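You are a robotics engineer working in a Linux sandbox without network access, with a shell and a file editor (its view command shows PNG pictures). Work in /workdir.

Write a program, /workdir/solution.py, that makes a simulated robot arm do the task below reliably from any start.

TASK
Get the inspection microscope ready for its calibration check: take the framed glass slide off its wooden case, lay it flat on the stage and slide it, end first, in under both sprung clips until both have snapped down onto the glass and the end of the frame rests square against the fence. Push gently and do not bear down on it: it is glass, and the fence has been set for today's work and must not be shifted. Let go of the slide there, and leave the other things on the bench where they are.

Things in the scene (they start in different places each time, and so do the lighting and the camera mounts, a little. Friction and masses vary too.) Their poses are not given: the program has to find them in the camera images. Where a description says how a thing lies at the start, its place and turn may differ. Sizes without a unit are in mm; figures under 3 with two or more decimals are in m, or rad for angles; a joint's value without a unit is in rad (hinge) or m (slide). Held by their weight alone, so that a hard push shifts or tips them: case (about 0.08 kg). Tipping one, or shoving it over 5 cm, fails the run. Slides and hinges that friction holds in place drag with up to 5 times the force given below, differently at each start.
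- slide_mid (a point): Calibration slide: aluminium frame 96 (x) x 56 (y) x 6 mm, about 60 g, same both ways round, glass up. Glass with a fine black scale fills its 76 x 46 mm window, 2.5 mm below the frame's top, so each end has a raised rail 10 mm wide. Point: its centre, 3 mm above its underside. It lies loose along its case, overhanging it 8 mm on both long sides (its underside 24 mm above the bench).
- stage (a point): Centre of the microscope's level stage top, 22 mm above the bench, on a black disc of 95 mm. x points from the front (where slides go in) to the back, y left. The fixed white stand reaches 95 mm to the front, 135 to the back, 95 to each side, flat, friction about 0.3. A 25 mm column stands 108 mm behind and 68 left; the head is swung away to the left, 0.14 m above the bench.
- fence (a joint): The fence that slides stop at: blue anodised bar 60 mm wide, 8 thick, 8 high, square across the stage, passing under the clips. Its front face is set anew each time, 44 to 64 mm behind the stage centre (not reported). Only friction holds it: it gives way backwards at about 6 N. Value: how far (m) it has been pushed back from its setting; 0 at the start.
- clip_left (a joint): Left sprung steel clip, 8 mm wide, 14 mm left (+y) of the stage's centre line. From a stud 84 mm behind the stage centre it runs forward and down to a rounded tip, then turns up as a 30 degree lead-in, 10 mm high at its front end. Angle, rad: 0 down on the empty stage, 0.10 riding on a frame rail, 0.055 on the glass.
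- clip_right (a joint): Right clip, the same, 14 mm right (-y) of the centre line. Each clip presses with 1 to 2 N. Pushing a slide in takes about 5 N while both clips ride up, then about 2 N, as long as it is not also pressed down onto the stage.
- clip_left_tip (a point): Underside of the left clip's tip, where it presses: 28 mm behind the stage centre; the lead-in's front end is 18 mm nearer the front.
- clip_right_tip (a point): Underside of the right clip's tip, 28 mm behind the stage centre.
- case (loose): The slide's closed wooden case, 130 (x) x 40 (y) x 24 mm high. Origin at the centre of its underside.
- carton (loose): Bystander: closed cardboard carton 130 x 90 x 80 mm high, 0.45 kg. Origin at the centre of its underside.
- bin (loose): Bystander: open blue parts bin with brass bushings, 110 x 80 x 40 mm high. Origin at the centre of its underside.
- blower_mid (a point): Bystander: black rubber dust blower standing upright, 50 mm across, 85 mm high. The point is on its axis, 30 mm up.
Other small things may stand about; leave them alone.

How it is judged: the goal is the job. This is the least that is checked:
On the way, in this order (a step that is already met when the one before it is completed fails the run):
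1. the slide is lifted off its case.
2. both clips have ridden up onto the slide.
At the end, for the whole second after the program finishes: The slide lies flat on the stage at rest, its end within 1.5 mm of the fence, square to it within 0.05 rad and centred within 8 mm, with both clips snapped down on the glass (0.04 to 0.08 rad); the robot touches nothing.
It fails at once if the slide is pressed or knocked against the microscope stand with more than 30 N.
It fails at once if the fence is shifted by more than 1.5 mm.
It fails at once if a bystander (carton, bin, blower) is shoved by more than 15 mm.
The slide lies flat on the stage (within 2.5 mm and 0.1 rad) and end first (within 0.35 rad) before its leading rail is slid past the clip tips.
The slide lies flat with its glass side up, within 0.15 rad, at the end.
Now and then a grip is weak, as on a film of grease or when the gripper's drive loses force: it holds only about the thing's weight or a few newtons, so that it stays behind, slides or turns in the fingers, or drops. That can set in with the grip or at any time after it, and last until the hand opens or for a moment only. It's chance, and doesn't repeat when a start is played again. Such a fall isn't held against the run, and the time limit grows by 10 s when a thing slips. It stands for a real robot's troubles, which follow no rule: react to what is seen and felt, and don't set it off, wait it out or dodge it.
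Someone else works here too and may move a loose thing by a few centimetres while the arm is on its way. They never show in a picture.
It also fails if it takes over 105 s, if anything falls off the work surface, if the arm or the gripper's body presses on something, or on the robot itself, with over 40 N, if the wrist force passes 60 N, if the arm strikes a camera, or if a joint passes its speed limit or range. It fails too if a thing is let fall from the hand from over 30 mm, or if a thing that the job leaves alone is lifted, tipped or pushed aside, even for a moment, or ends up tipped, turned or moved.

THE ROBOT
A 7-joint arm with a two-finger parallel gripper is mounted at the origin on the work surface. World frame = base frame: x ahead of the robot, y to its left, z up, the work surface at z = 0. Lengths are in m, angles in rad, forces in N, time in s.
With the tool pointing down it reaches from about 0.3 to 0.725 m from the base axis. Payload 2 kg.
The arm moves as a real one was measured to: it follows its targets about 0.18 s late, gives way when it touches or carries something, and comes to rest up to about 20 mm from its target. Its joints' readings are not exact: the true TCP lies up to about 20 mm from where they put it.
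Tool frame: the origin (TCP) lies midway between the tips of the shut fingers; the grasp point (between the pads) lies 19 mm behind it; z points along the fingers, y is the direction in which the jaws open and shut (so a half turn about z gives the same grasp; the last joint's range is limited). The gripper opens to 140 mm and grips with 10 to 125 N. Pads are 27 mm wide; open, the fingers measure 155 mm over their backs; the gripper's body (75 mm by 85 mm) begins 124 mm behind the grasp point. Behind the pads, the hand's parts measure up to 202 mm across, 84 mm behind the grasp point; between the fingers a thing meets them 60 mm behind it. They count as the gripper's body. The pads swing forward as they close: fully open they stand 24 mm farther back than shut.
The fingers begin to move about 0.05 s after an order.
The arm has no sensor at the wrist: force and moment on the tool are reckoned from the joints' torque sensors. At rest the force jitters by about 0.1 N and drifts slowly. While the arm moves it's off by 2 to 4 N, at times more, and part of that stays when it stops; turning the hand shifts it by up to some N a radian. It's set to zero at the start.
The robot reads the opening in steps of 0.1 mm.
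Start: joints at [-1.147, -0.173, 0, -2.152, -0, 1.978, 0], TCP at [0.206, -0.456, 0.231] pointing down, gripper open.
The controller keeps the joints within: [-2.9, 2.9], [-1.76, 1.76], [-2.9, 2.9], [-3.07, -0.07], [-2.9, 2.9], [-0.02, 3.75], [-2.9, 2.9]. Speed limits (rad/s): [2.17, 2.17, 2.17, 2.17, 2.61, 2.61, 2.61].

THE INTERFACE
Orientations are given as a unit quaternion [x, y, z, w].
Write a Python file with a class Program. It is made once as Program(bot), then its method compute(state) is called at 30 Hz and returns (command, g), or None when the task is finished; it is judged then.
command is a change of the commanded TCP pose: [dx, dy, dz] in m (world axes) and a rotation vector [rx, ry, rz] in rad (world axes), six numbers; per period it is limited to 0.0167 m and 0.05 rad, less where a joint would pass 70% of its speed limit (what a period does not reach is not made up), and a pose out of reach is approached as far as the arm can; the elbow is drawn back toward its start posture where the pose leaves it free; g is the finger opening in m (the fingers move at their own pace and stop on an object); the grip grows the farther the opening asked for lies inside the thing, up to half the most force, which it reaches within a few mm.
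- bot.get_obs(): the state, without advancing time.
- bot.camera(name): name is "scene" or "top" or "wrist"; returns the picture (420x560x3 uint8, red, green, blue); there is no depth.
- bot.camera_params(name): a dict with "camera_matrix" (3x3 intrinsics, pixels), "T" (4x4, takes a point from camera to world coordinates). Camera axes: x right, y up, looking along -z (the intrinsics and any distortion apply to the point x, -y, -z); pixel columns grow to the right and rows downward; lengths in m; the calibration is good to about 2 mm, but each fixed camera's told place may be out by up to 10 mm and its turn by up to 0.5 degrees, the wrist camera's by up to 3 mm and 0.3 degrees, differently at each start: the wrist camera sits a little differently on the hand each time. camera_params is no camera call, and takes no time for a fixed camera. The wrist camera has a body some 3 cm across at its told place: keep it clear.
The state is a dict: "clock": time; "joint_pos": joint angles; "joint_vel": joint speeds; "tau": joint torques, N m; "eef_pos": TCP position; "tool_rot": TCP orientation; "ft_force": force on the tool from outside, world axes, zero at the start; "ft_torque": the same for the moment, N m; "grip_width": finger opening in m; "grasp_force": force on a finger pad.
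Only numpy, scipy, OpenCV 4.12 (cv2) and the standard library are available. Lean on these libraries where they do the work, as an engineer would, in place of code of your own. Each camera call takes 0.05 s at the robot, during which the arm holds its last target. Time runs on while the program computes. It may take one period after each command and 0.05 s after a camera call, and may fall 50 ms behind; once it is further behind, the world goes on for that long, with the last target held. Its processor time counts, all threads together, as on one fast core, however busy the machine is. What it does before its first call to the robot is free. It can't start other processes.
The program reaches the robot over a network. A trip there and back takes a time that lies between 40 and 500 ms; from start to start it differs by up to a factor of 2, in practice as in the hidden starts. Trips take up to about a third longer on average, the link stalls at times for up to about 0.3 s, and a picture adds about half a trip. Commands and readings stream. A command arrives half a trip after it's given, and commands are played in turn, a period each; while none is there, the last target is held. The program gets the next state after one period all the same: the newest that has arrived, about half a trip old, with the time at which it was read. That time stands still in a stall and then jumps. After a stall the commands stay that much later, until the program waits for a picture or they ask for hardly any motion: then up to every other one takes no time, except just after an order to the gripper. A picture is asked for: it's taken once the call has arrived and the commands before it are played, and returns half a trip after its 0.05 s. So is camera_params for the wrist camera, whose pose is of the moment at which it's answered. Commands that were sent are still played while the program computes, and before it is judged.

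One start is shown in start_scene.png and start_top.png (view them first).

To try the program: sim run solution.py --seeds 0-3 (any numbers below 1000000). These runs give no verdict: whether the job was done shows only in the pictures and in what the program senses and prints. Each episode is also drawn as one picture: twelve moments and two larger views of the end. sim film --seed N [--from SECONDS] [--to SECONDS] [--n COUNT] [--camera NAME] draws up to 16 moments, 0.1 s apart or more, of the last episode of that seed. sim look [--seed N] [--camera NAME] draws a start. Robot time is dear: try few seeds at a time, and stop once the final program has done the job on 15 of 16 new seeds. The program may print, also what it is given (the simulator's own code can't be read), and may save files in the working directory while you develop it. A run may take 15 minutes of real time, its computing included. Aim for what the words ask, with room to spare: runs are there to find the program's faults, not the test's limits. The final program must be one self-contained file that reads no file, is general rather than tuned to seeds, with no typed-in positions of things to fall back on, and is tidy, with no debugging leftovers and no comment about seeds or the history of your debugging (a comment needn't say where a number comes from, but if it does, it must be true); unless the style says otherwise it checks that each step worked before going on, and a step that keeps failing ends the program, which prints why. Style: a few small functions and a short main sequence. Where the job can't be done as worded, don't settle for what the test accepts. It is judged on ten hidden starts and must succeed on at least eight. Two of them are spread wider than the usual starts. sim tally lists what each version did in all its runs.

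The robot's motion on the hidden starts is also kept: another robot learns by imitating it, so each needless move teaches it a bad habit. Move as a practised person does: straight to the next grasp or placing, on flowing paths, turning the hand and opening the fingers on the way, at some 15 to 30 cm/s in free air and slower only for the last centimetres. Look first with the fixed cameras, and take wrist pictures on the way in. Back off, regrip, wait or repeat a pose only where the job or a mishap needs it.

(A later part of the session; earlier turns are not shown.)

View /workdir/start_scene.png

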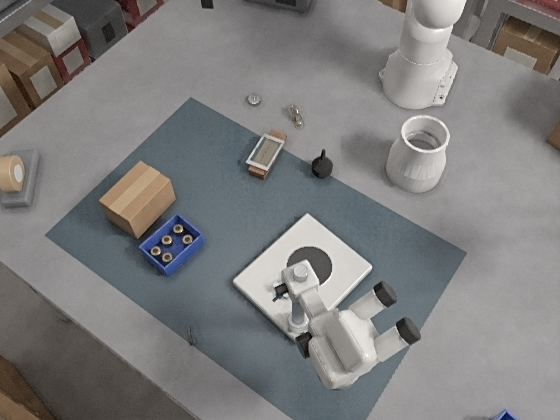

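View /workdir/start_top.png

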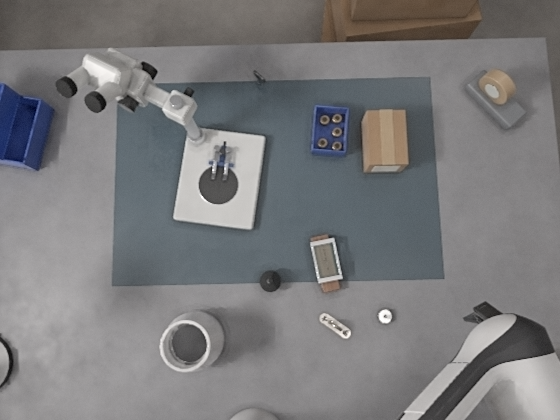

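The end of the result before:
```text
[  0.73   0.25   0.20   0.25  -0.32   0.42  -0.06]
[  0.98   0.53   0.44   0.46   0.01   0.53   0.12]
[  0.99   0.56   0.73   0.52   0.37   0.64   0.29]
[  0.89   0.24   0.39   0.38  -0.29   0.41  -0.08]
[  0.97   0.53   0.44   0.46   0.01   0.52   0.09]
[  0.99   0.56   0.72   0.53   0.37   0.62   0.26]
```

```bash
cd /workdir && md5sum solution.py && sim run solution.py --seeds 1000-1003
```

```text
c164fc703d2ac885eef73e02c1e586fb  solution.py
seed 1000: ran (20.11 s, 0.38 s of it while the program computed)
  peaks (forces smoothed over 0.04 s; joint_speed as a share of its limit): {'wrist_N': 5.61, 'joint_speed': 0.35}
  printed:
    Done: the slide lies 0.4 mm from the fence, -0.2 mm off centre, -0.001 rad askew
seed 1001: ran (20.79 s, 0.28 s of it while the program computed)
  peaks (forces smoothed over 0.04 s; joint_speed as a share of its limit): {'wrist_N': 5.5, 'joint_speed': 0.3}
  printed:
    Done: the slide lies -0.0 mm from the fence, 0.5 mm off centre, -0.000 rad askew
seed 1002: ran (22.61 s, 0.28 s of it while the program computed)
  peaks (forces smoothed over 0.04 s; joint_speed as a share of its limit): {'wrist_N': 8.68, 'joint_speed': 0.38}
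  printed:
    Done: the slide lies 0.5 mm from the fence, 0.6 mm off centre, 0.000 rad askew
seed 1003: ran (22.29 s, 0.27 s of it while the program computed)
  peaks (forces smoothed over 0.04 s; joint_speed as a share of its limit): {'wrist_N': 5.89, 'joint_speed': 0.36}
  printed:
    Done: the slide lies 0.5 mm from the fence, 0.8 mm off centre, -0.005 rad askew
seed 1000 drawn, picture: /workdir/pics/film_30_1000.png
seed 1001 drawn, picture: /workdir/pics/film_30_1001.png
seed 1002 drawn, picture: /workdir/pics/film_30_1002.png
seed 1003 drawn, picture: /workdir/pics/film_30_1003.png
4 run
```

View /workdir/pics/film_30_1002.png

```bash
cd /workdir && sim run solution.py --seeds 1004-1007
```

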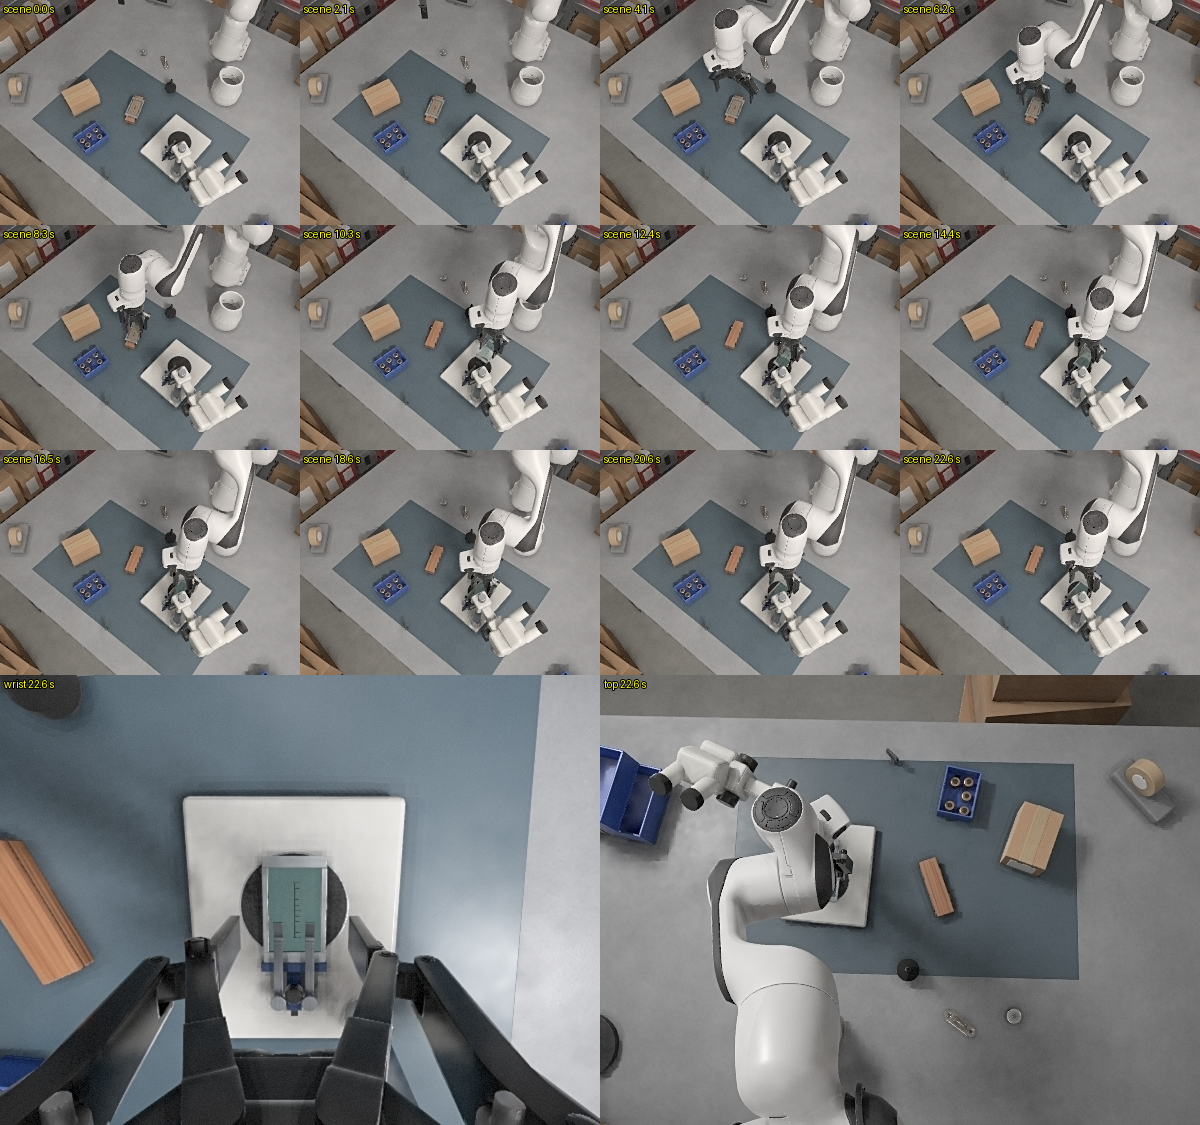

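```text
seed 1004: ran (21.07 s, 0.22 s of it while the program computed)
  peaks (forces smoothed over 0.04 s; joint_speed as a share of its limit): {'wrist_N': 5.77, 'joint_speed': 0.27}
  printed:
    Done: the slide lies 0.4 mm from the fence, 0.9 mm off centre, -0.001 rad askew
seed 1005: ran (23.17 s, 0.44 s of it while the program computed)
  peaks (forces smoothed over 0.04 s; joint_speed as a share of its limit): {'wrist_N': 8.79, 'joint_speed': 0.38}
  printed:
    Done: the slide lies 0.2 mm from the fence, 0.4 mm off centre, 0.002 rad askew
seed 1006: ran (21.56 s, 0.38 s of it while the program computed)
  peaks (forces smoothed over 0.04 s; joint_speed as a share of its limit): {'wrist_N': 6.59, 'joint_speed': 0.33}
  printed:
    Done: the slide lies 0.5 mm from the fence, 0.9 mm off centre, -0.001 rad askew
seed 1007: ran (20.62 s, 0.19 s of it while the program computed)
  peaks (forces smoothed over 0.04 s; joint_speed as a share of its limit): {'wrist_N': 6.24, 'joint_speed': 0.24}
  printed:
    Done: the slide lies 0.7 mm from the fence, 1.1 mm off centre, -0.004 rad askew
seed 1004 drawn, picture: /workdir/pics/film_34_1004.png
seed 1005 drawn, picture: /workdir/pics/film_34_1005.png
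seed 1006 drawn, picture: /workdir/pics/film_34_1006.png
seed 1007 drawn, picture: /workdir/pics/film_34_1007.png
4 run
```

```bash
cd /workdir && sim run solution.py --seeds 1008-1011 | grep -v drawn
```

```text
seed 1008: ran (20.55 s, 0.21 s of it while the program computed)
  peaks (forces smoothed over 0.04 s; joint_speed as a share of its limit): {'wrist_N': 5.85, 'joint_speed': 0.28}
  printed:
    Done: the slide lies 0.0 mm from the fence, 0.0 mm off centre, -0.000 rad askew
seed 1009: ran (21.08 s, 0.33 s of it while the program computed)
  peaks (forces smoothed over 0.04 s; joint_speed as a share of its limit): {'wrist_N': 7.57, 'joint_speed': 0.31}
  printed:
    Done: the slide lies 0.1 mm from the fence, 0.8 mm off centre, -0.004 rad askew
seed 1010: ran (22.0 s, 0.24 s of it while the program computed)
  peaks (forces smoothed over 0.04 s; joint_speed as a share of its limit): {'wrist_N': 7.03, 'joint_speed': 0.23}
  printed:
    Done: the slide lies -0.1 mm from the fence, -1.3 mm off centre, 0.000 rad askew
seed 1011: ran (20.57 s, 0.42 s of it while the program computed)
  peaks (forces smoothed over 0.04 s; joint_speed as a share of its limit): {'wrist_N': 5.6, 'joint_speed': 0.42}
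  printed:
    Done: the slide lies 0.5 mm from the fence, 0.5 mm off centre, -0.002 rad askew
4 run
```

```bash
cd /workdir && sim run solution.py --seeds 1012-1015 | grep -v drawn; md5sum solution.py; sim tally; python3 - <<'E'
import cv2,glob,numpy as np
ims=[]
for s in range(1000,1016):
    im=cv2.imread(glob.glob(f'pics/film_*_{s}.png')[0])[675+150:675+370,200:400];im=cv2.resize(im,None,fx=1.7,fy=1.7,interpolation=cv2.INTER_CUBIC);cv2.putText(im,str(s),(4,18),0,.6,(0,0,255),2);ims.append(im)
cv2.imwrite('m1.png',np.vstack([np.hstack(ims[i:i+4]) for i in range(0,16,4)]))
E
```

View /workdir/m1.png

```text
seed 1012: ran (44.06 s, 0.62 s of it while the program computed)
  peaks (forces smoothed over 0.04 s; joint_speed as a share of its limit): {'wrist_N': 14.44, 'joint_speed': 0.6}
  printed:
    Trying again: the slide slipped out of the fingers
    Trying again: the slide is not between the fingers
    Trying again: the slide slipped out of the fingers
    Done: the slide lies 0.3 mm from the fence, 1.2 mm off centre, -0.003 rad askew
seed 1013: ran (22.14 s, 0.31 s of it while the program computed)
  peaks (forces smoothed over 0.04 s; joint_speed as a share of its limit): {'wrist_N': 6.46, 'joint_speed': 0.24}
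  printed:
    Done: the slide lies -0.1 mm from the fence, 0.2 mm off centre, -0.003 rad askew
seed 1014: ran (22.7 s, 0.08 s of it while the program computed)
  peaks (forces smoothed over 0.04 s; joint_speed as a share of its limit): {'wrist_N': 6.24, 'joint_speed': 0.26}
  printed:
    Done: the slide lies 0.5 mm from the fence, 0.1 mm off centre, 0.000 rad askew
seed 1015: ran (21.15 s, 0.23 s of it while the program computed)
  peaks (forces smoothed over 0.04 s; joint_speed as a share of its limit): {'wrist_N': 5.51, 'joint_speed': 0.5}
  printed:
    Done: the slide lies 0.3 mm from the fence, -0.3 mm off centre, -0.000 rad askew
4 run
c164fc703d2ac885eef73e02c1e586fb  solution.py
versions 1-1: 2 runs
version 2, dev/p1.py: 1 runs, on seeds 1; peak wrist force 12 N, highest fall 0 mm, largest shift of a thing to be left alone 0 mm
version 3, dev/dbg.py: 1 runs, on seeds 0; peak wrist force 9 N, highest fall 0 mm, largest shift of a thing to be left alone 0 mm
version 4, dev/dbg.py: 1 runs, on seeds 3; peak wrist force 5 N, highest fall 0 mm, largest shift of a thing to be left alone 0 mm
version 5, dev/dbg.py: 1 runs, on seeds 0; peak wrist force 8 N, highest fall 0 mm, largest shift of a thing to be left alone 0 mm
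version 6, dev/dbg.py: 3 runs, on seeds 1-3; peak wrist force 10 N, highest fall 0 mm, largest shift of a thing to be left alone 0 mm
version 7, dev/dbg.py: 4 runs, on seeds 4-7; peak wrist force 13 N, highest fall 0 mm, largest shift of a thing to be left alone 0 mm
version 8, dev/dbg.py: 4 runs, on seeds 8-11; peak wrist force 9 N, highest fall 96 mm, largest shift of a thing to be left alone 0 mm
version 9, dev/dbg.py: 4 runs, on seeds 12-15; peak wrist force 26 N, highest fall 0 mm, largest shift of a thing to be left alone 0 mm
version 10, dev/dbg.py: 3 runs, on seeds 13,58,114; peak wrist force 9 N, highest fall 0 mm, largest shift of a thing to be left alone 0 mm
version 11, dev/dbg.py: 1 runs, on seeds 200; peak wrist force 5 N, highest fall 0 mm, largest shift of a thing to be left alone 0 mm
version 12, dev/dbg.py: 1 runs, on seeds 201; peak wrist force 6 N, highest fall 0 mm, largest shift of a thing to be left alone 0 mm
version 13, solution.py as it stands: 16 runs, on seeds 1000-1015; peak wrist force 14 N, highest fall 4 mm, largest shift of a thing to be left alone 23 mm
```

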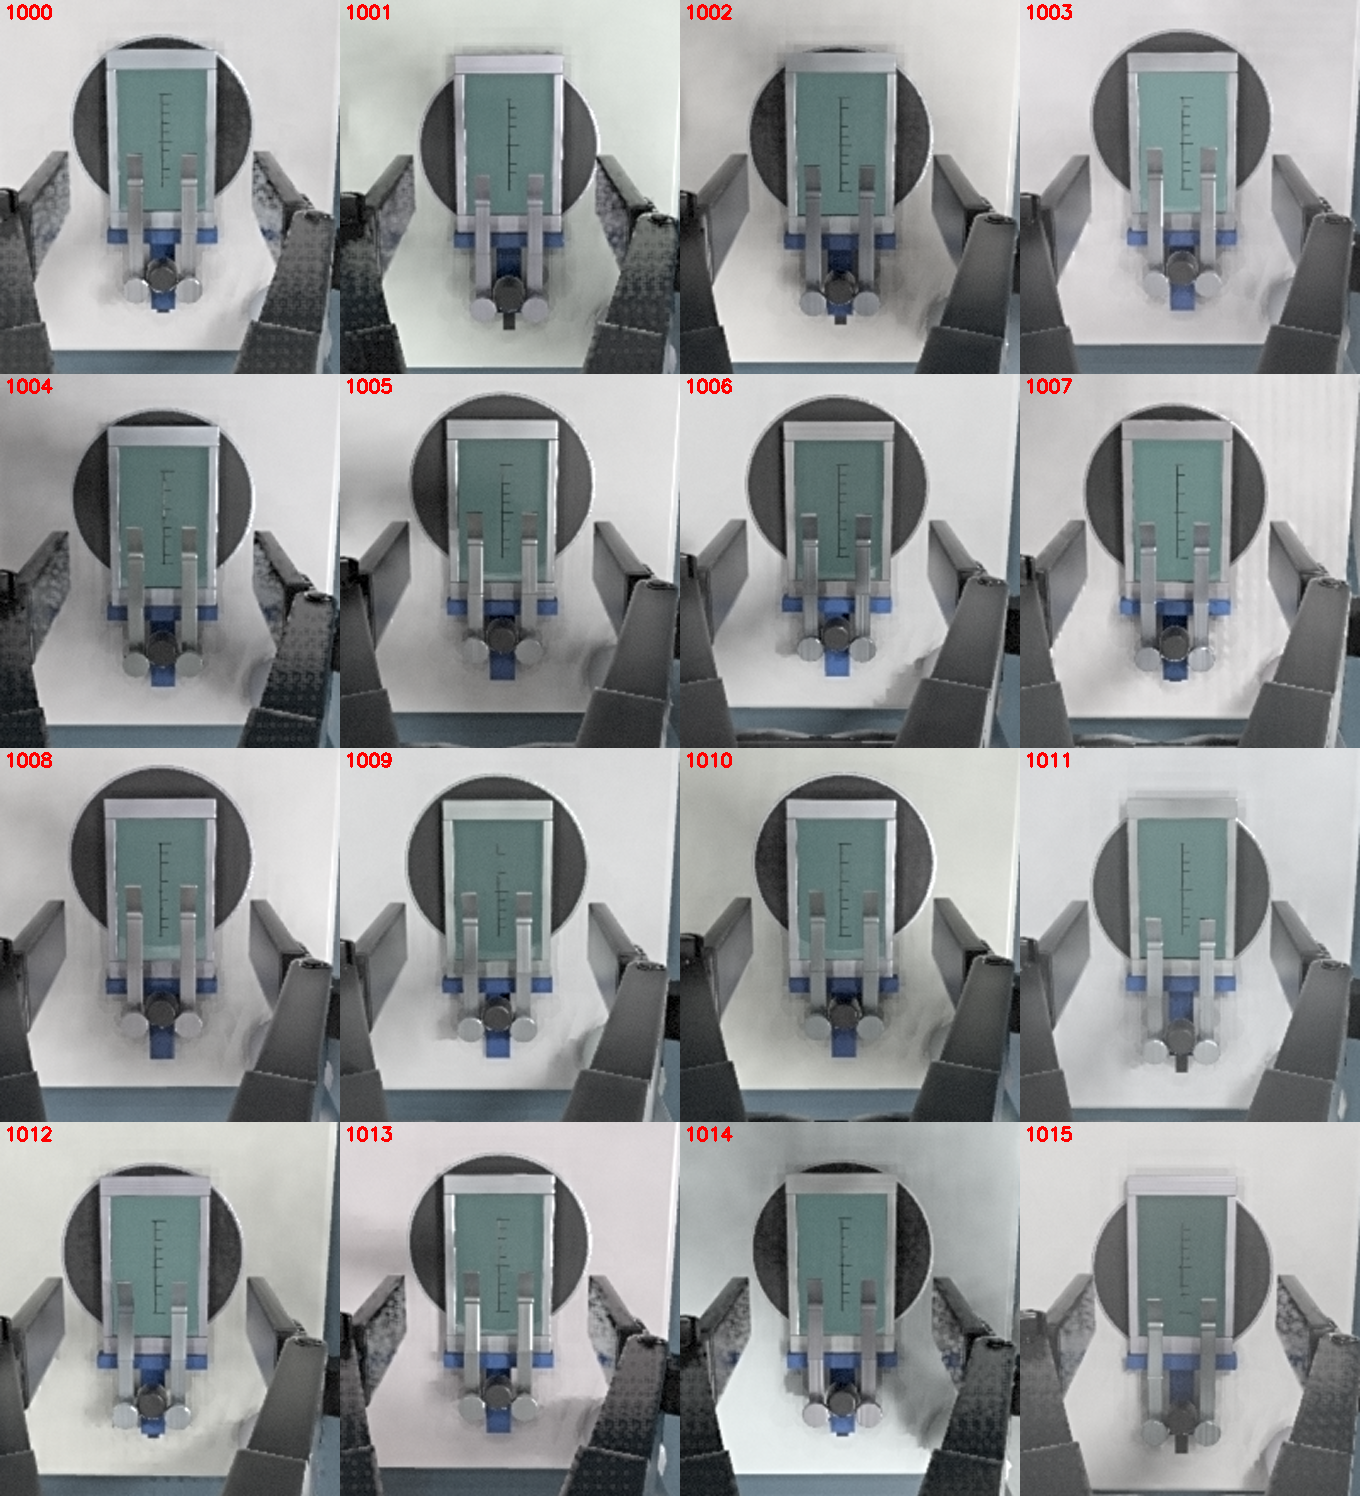

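```bash
cd /workdir && sim film --seed 1012 --from 5 --to 35 --n 16; sim film --seed 1012 --from 6 --to 28 --n 16 --camera wrist; ls pics/*1012*
```

```text
picture: /workdir/pics/part_2_1012.png
picture: /workdir/pics/part_3_1012.png
pics/film_42_1012.png
pics/part_2_1012.png
pics/part_3_1012.png
```

View /workdir/pics/part_2_1012.png

View /workdir/pics/part_3_1012.png

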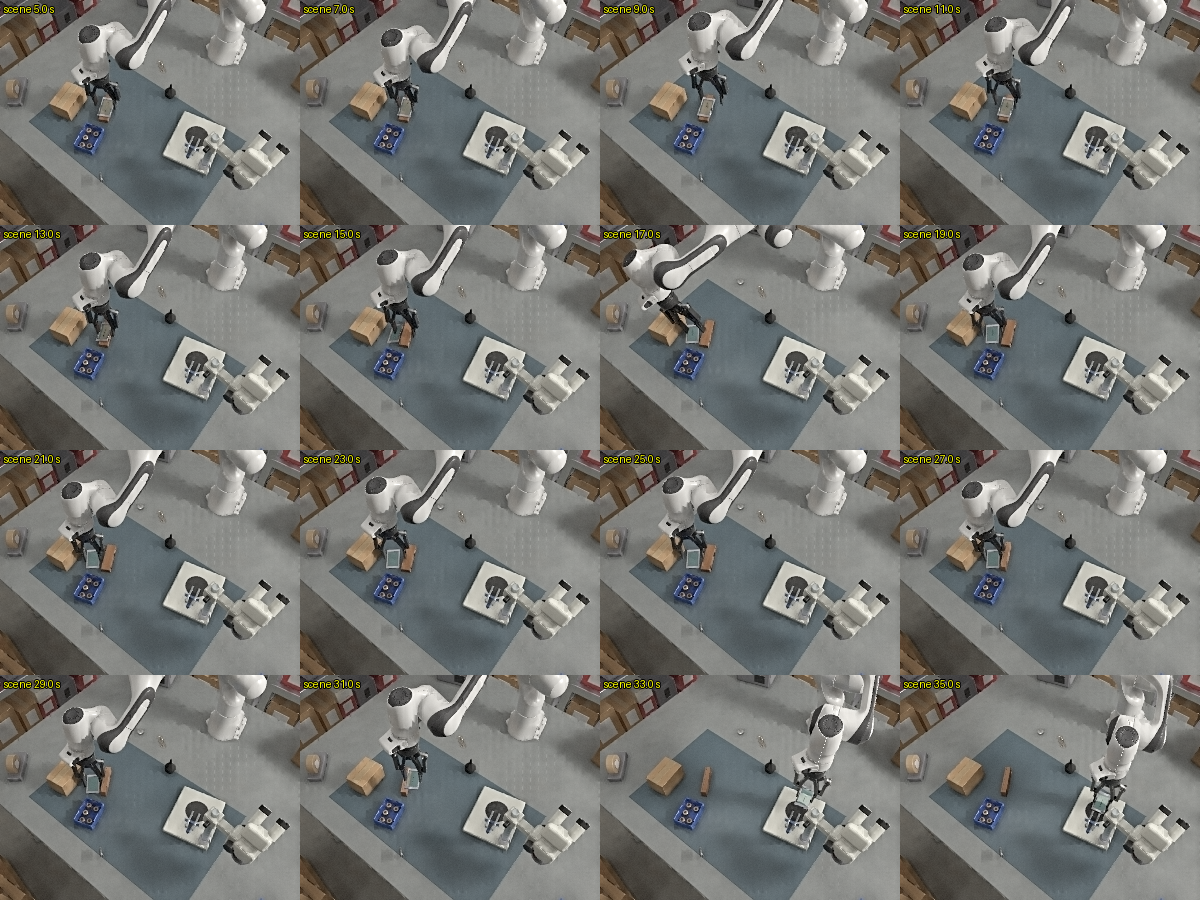

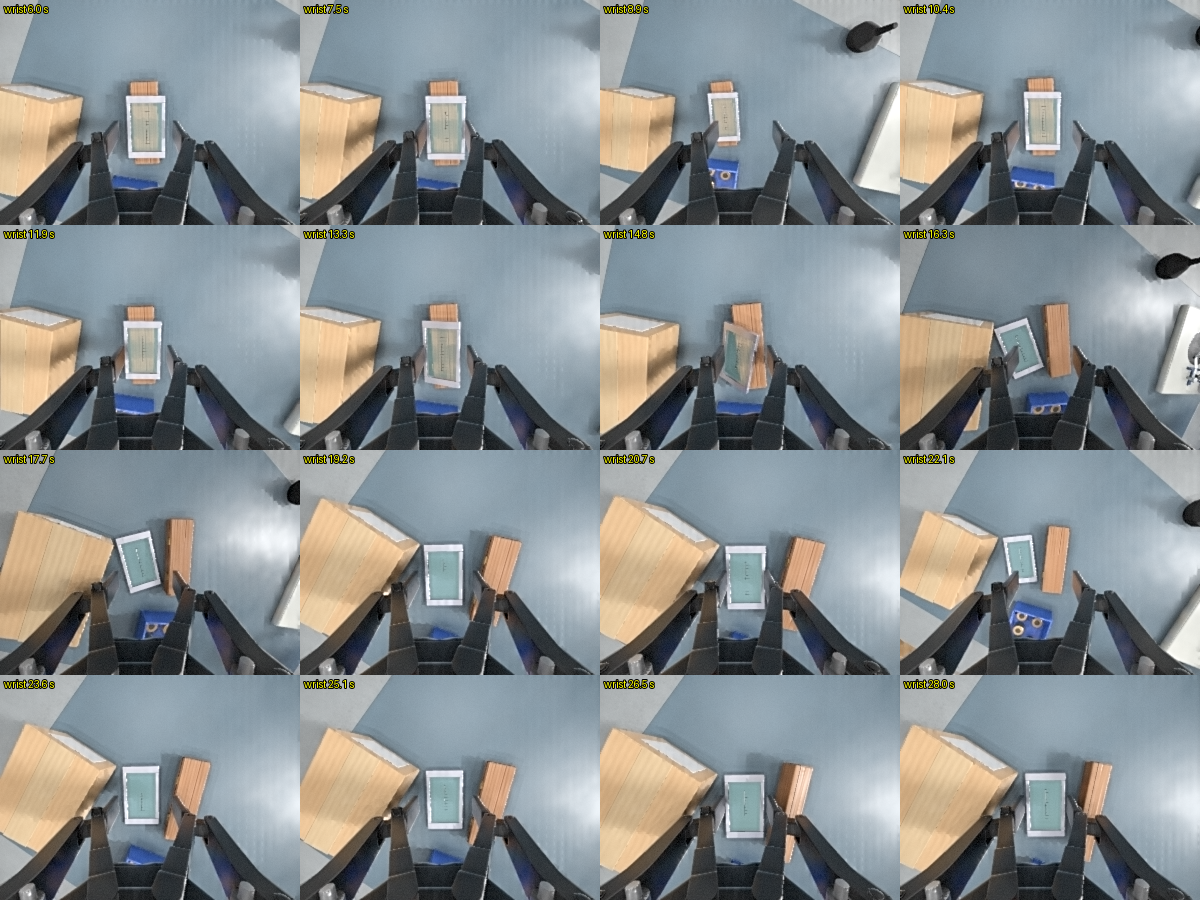

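```bash
cd /workdir && sim film --seed 1012 --from 7.4 --to 11.9 --n 16 --camera wrist; sim film --seed 1012 --from 11.9 --to 15.2 --n 16 --camera wrist; sim film --seed 1012 --from 11.9 --to 15.2 --n 16
```

```text
picture: /workdir/pics/part_4_1012.png
picture: /workdir/pics/part_5_1012.png
picture: /workdir/pics/part_6_1012.png
```

View /workdir/pics/part_4_1012.png

View /workdir/pics/part_5_1012.png

View /workdir/pics/part_6_1012.png

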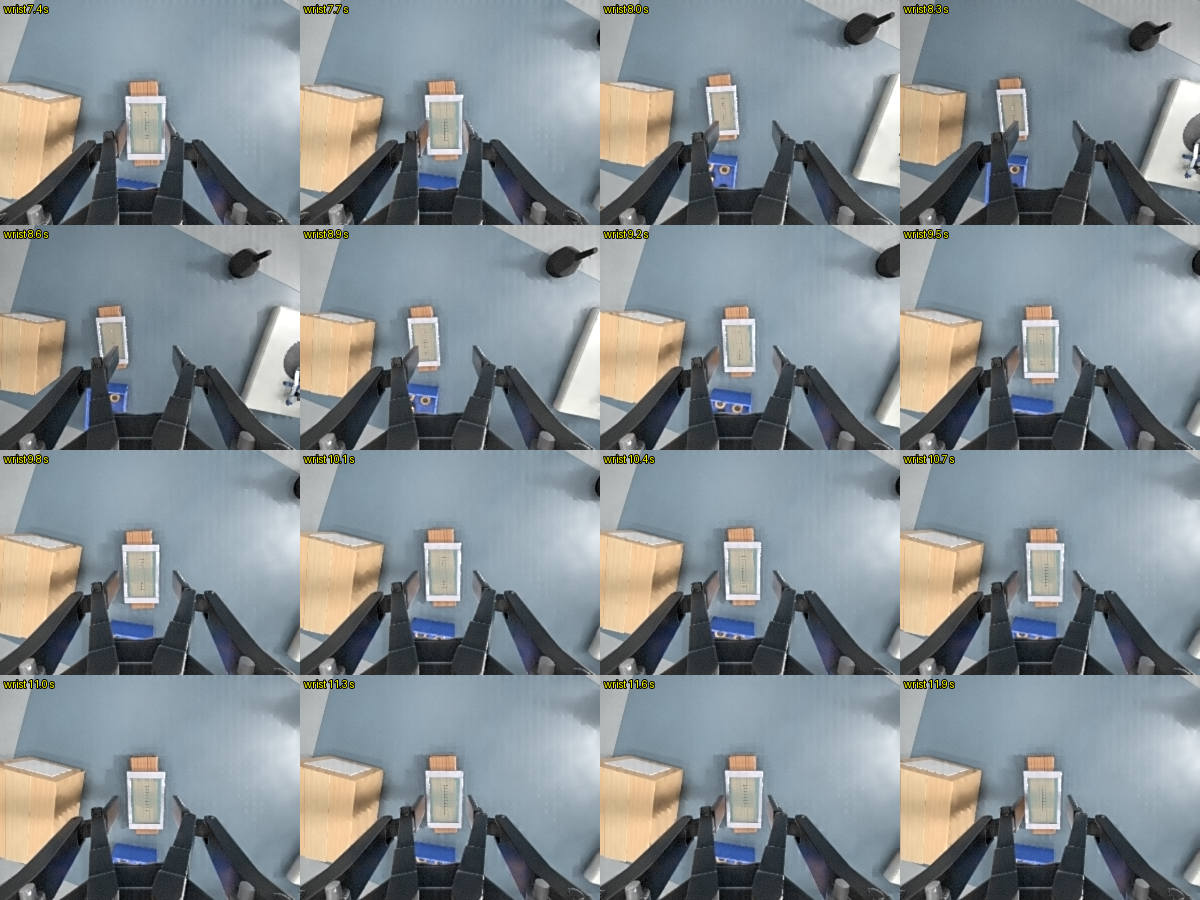

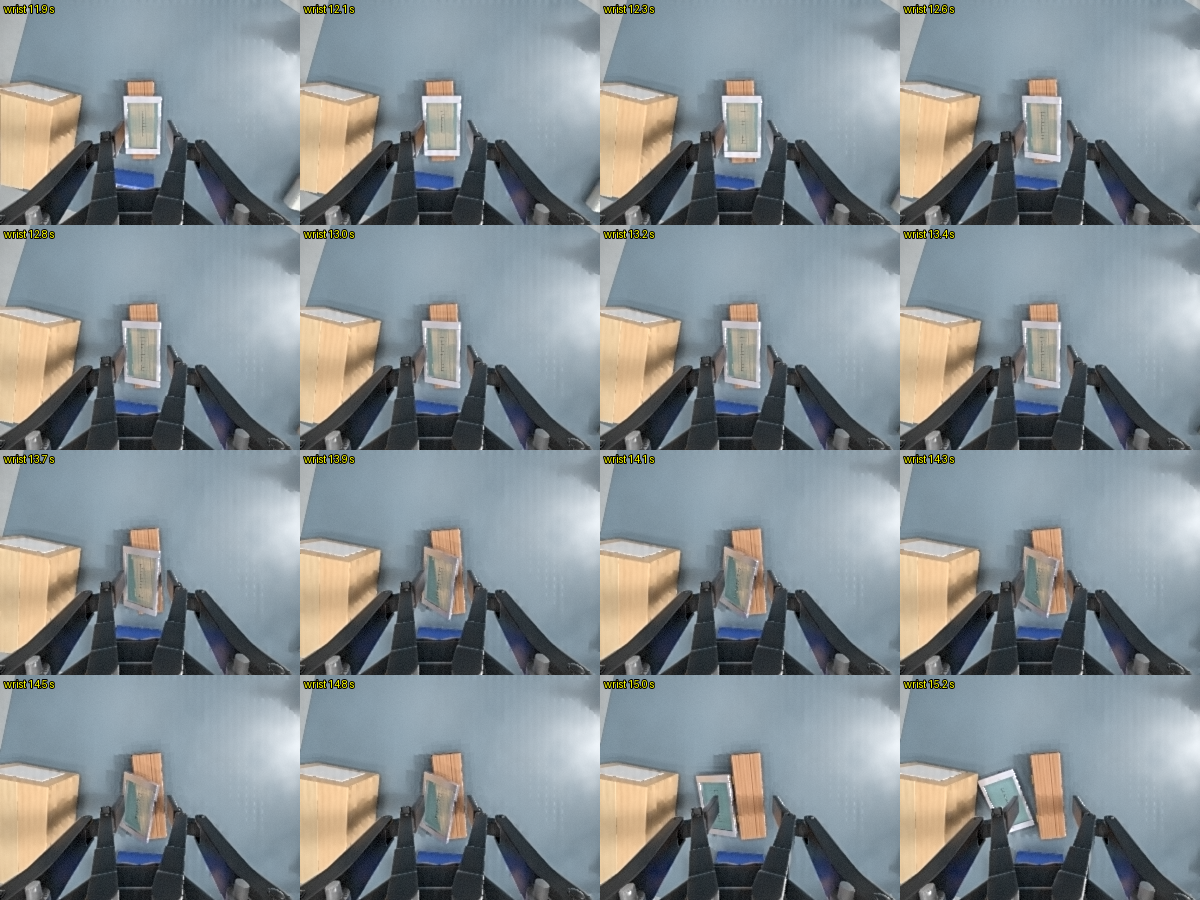

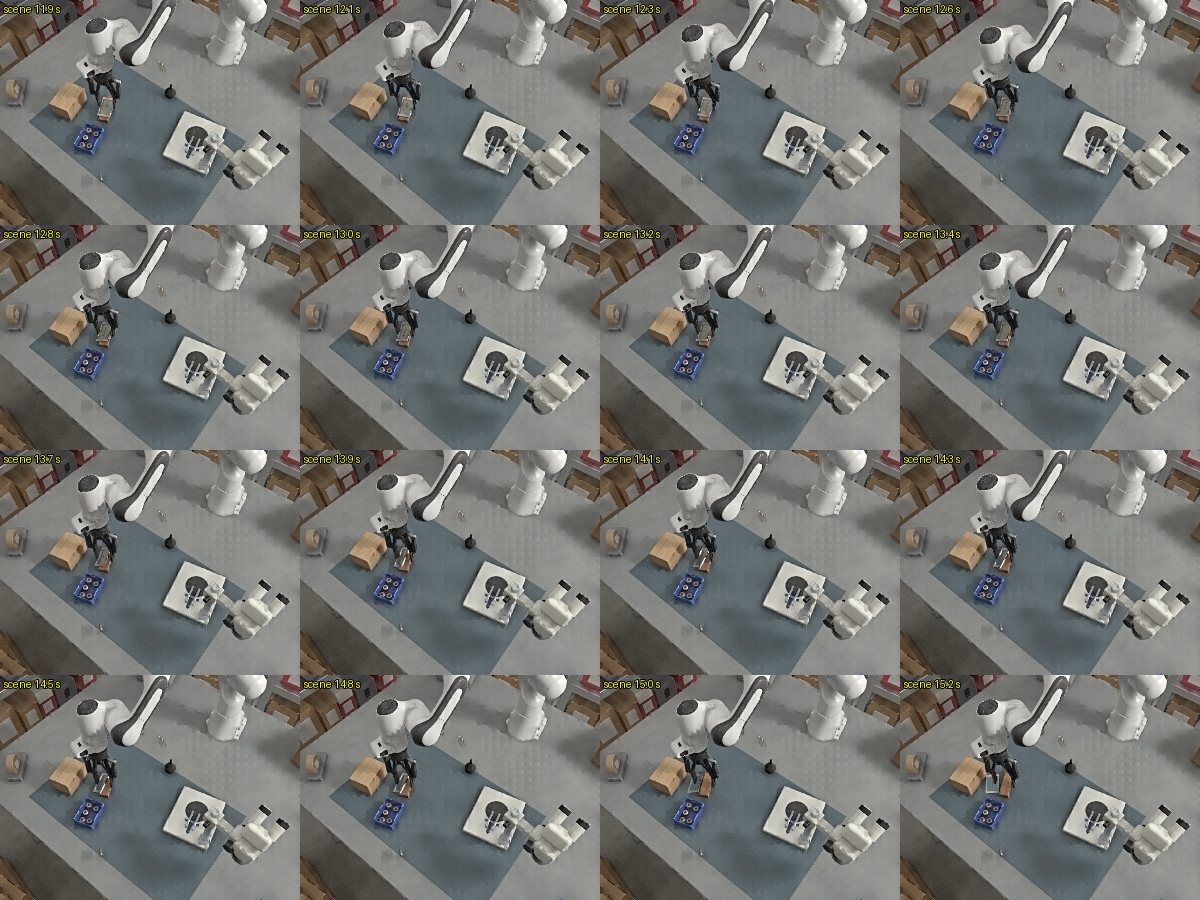

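```bash
cd /workdir && python3 - <<'E'
import cv2,glob,numpy as np
ims=[]
for s in range(1000,1016):
    f=cv2.imread(glob.glob(f'pics/film_*_{s}.png')[0]);a=f[0:225,0:300];b=f[450:675,900:1200]
    g=[cv2.cvtColor(x,cv2.COLOR_BGR2GRAY) for x in(a,b)]
    im=cv2.resize(np.dstack([g[0],g[0],g[1]])[40:200,10:230],None,fx=1.8,fy=1.8,interpolation=cv2.INTER_CUBIC);cv2.putText(im,str(s),(4,18),0,.6,(0,255,255),2);ims.append(im)
cv2.imwrite('m1.png',np.vstack([np.hstack(ims[i:i+4]) for i in range(0,16,4)]))
E
```

View /workdir/m1.png

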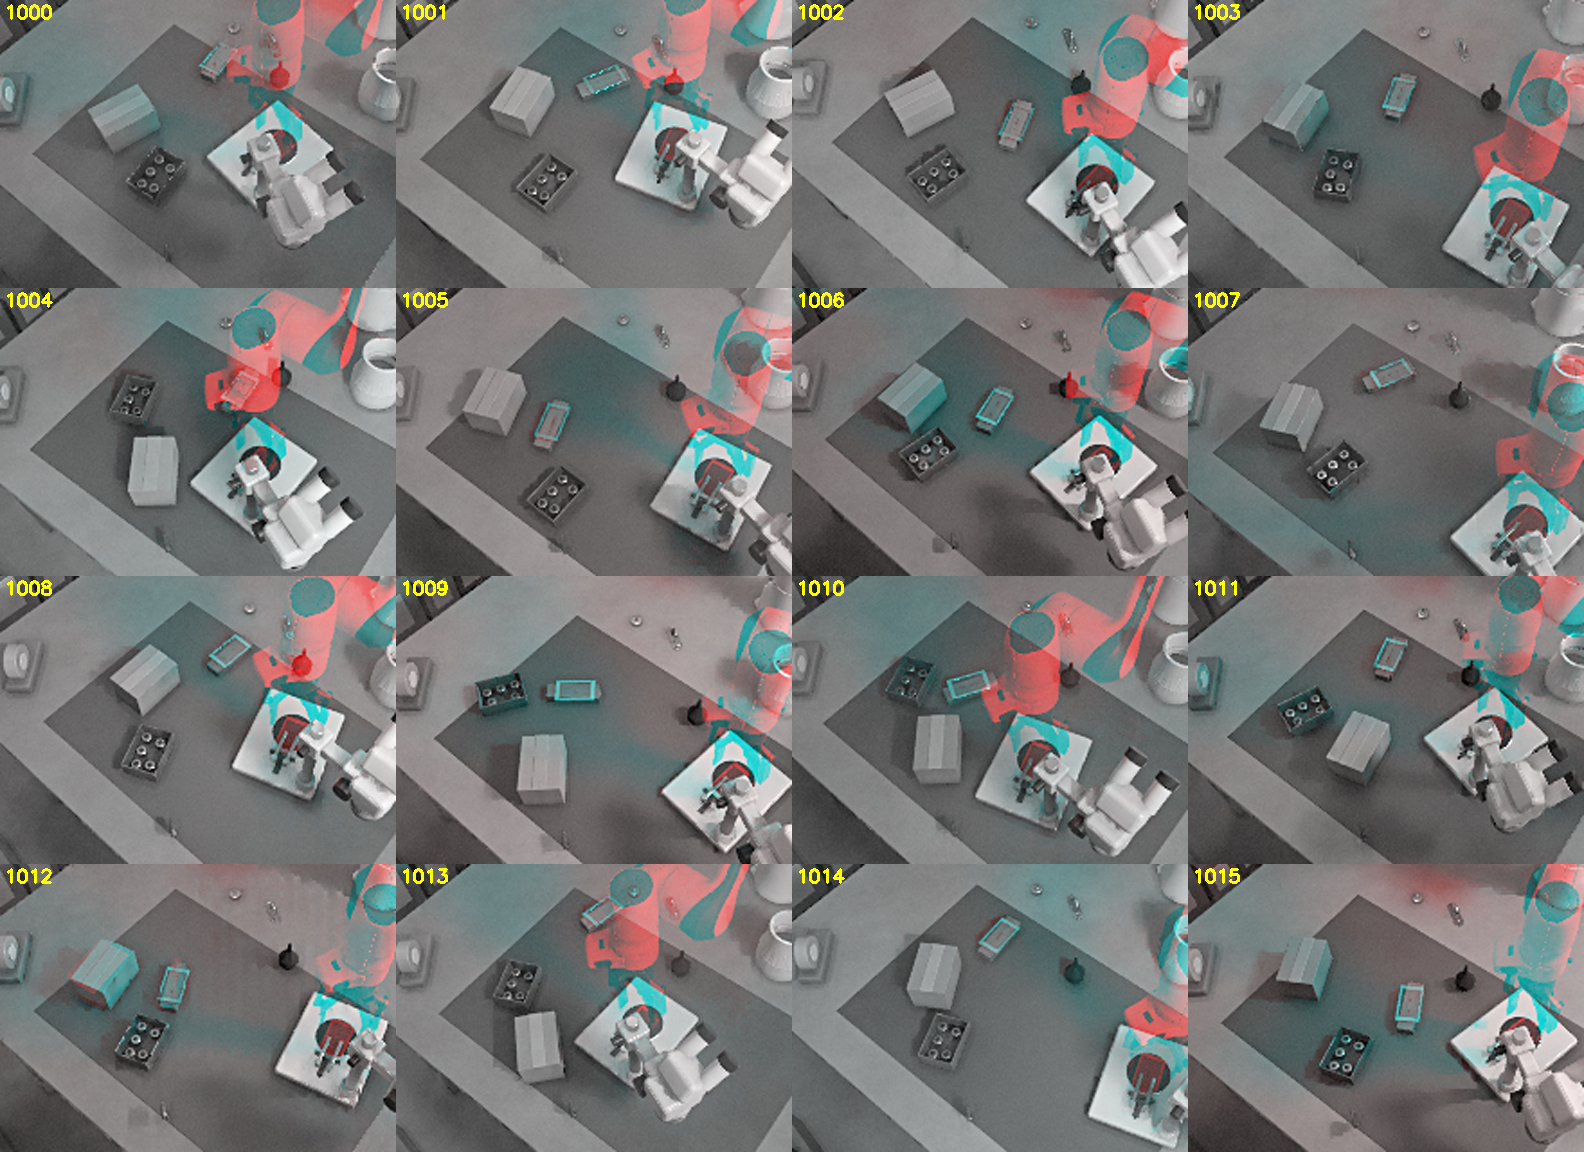

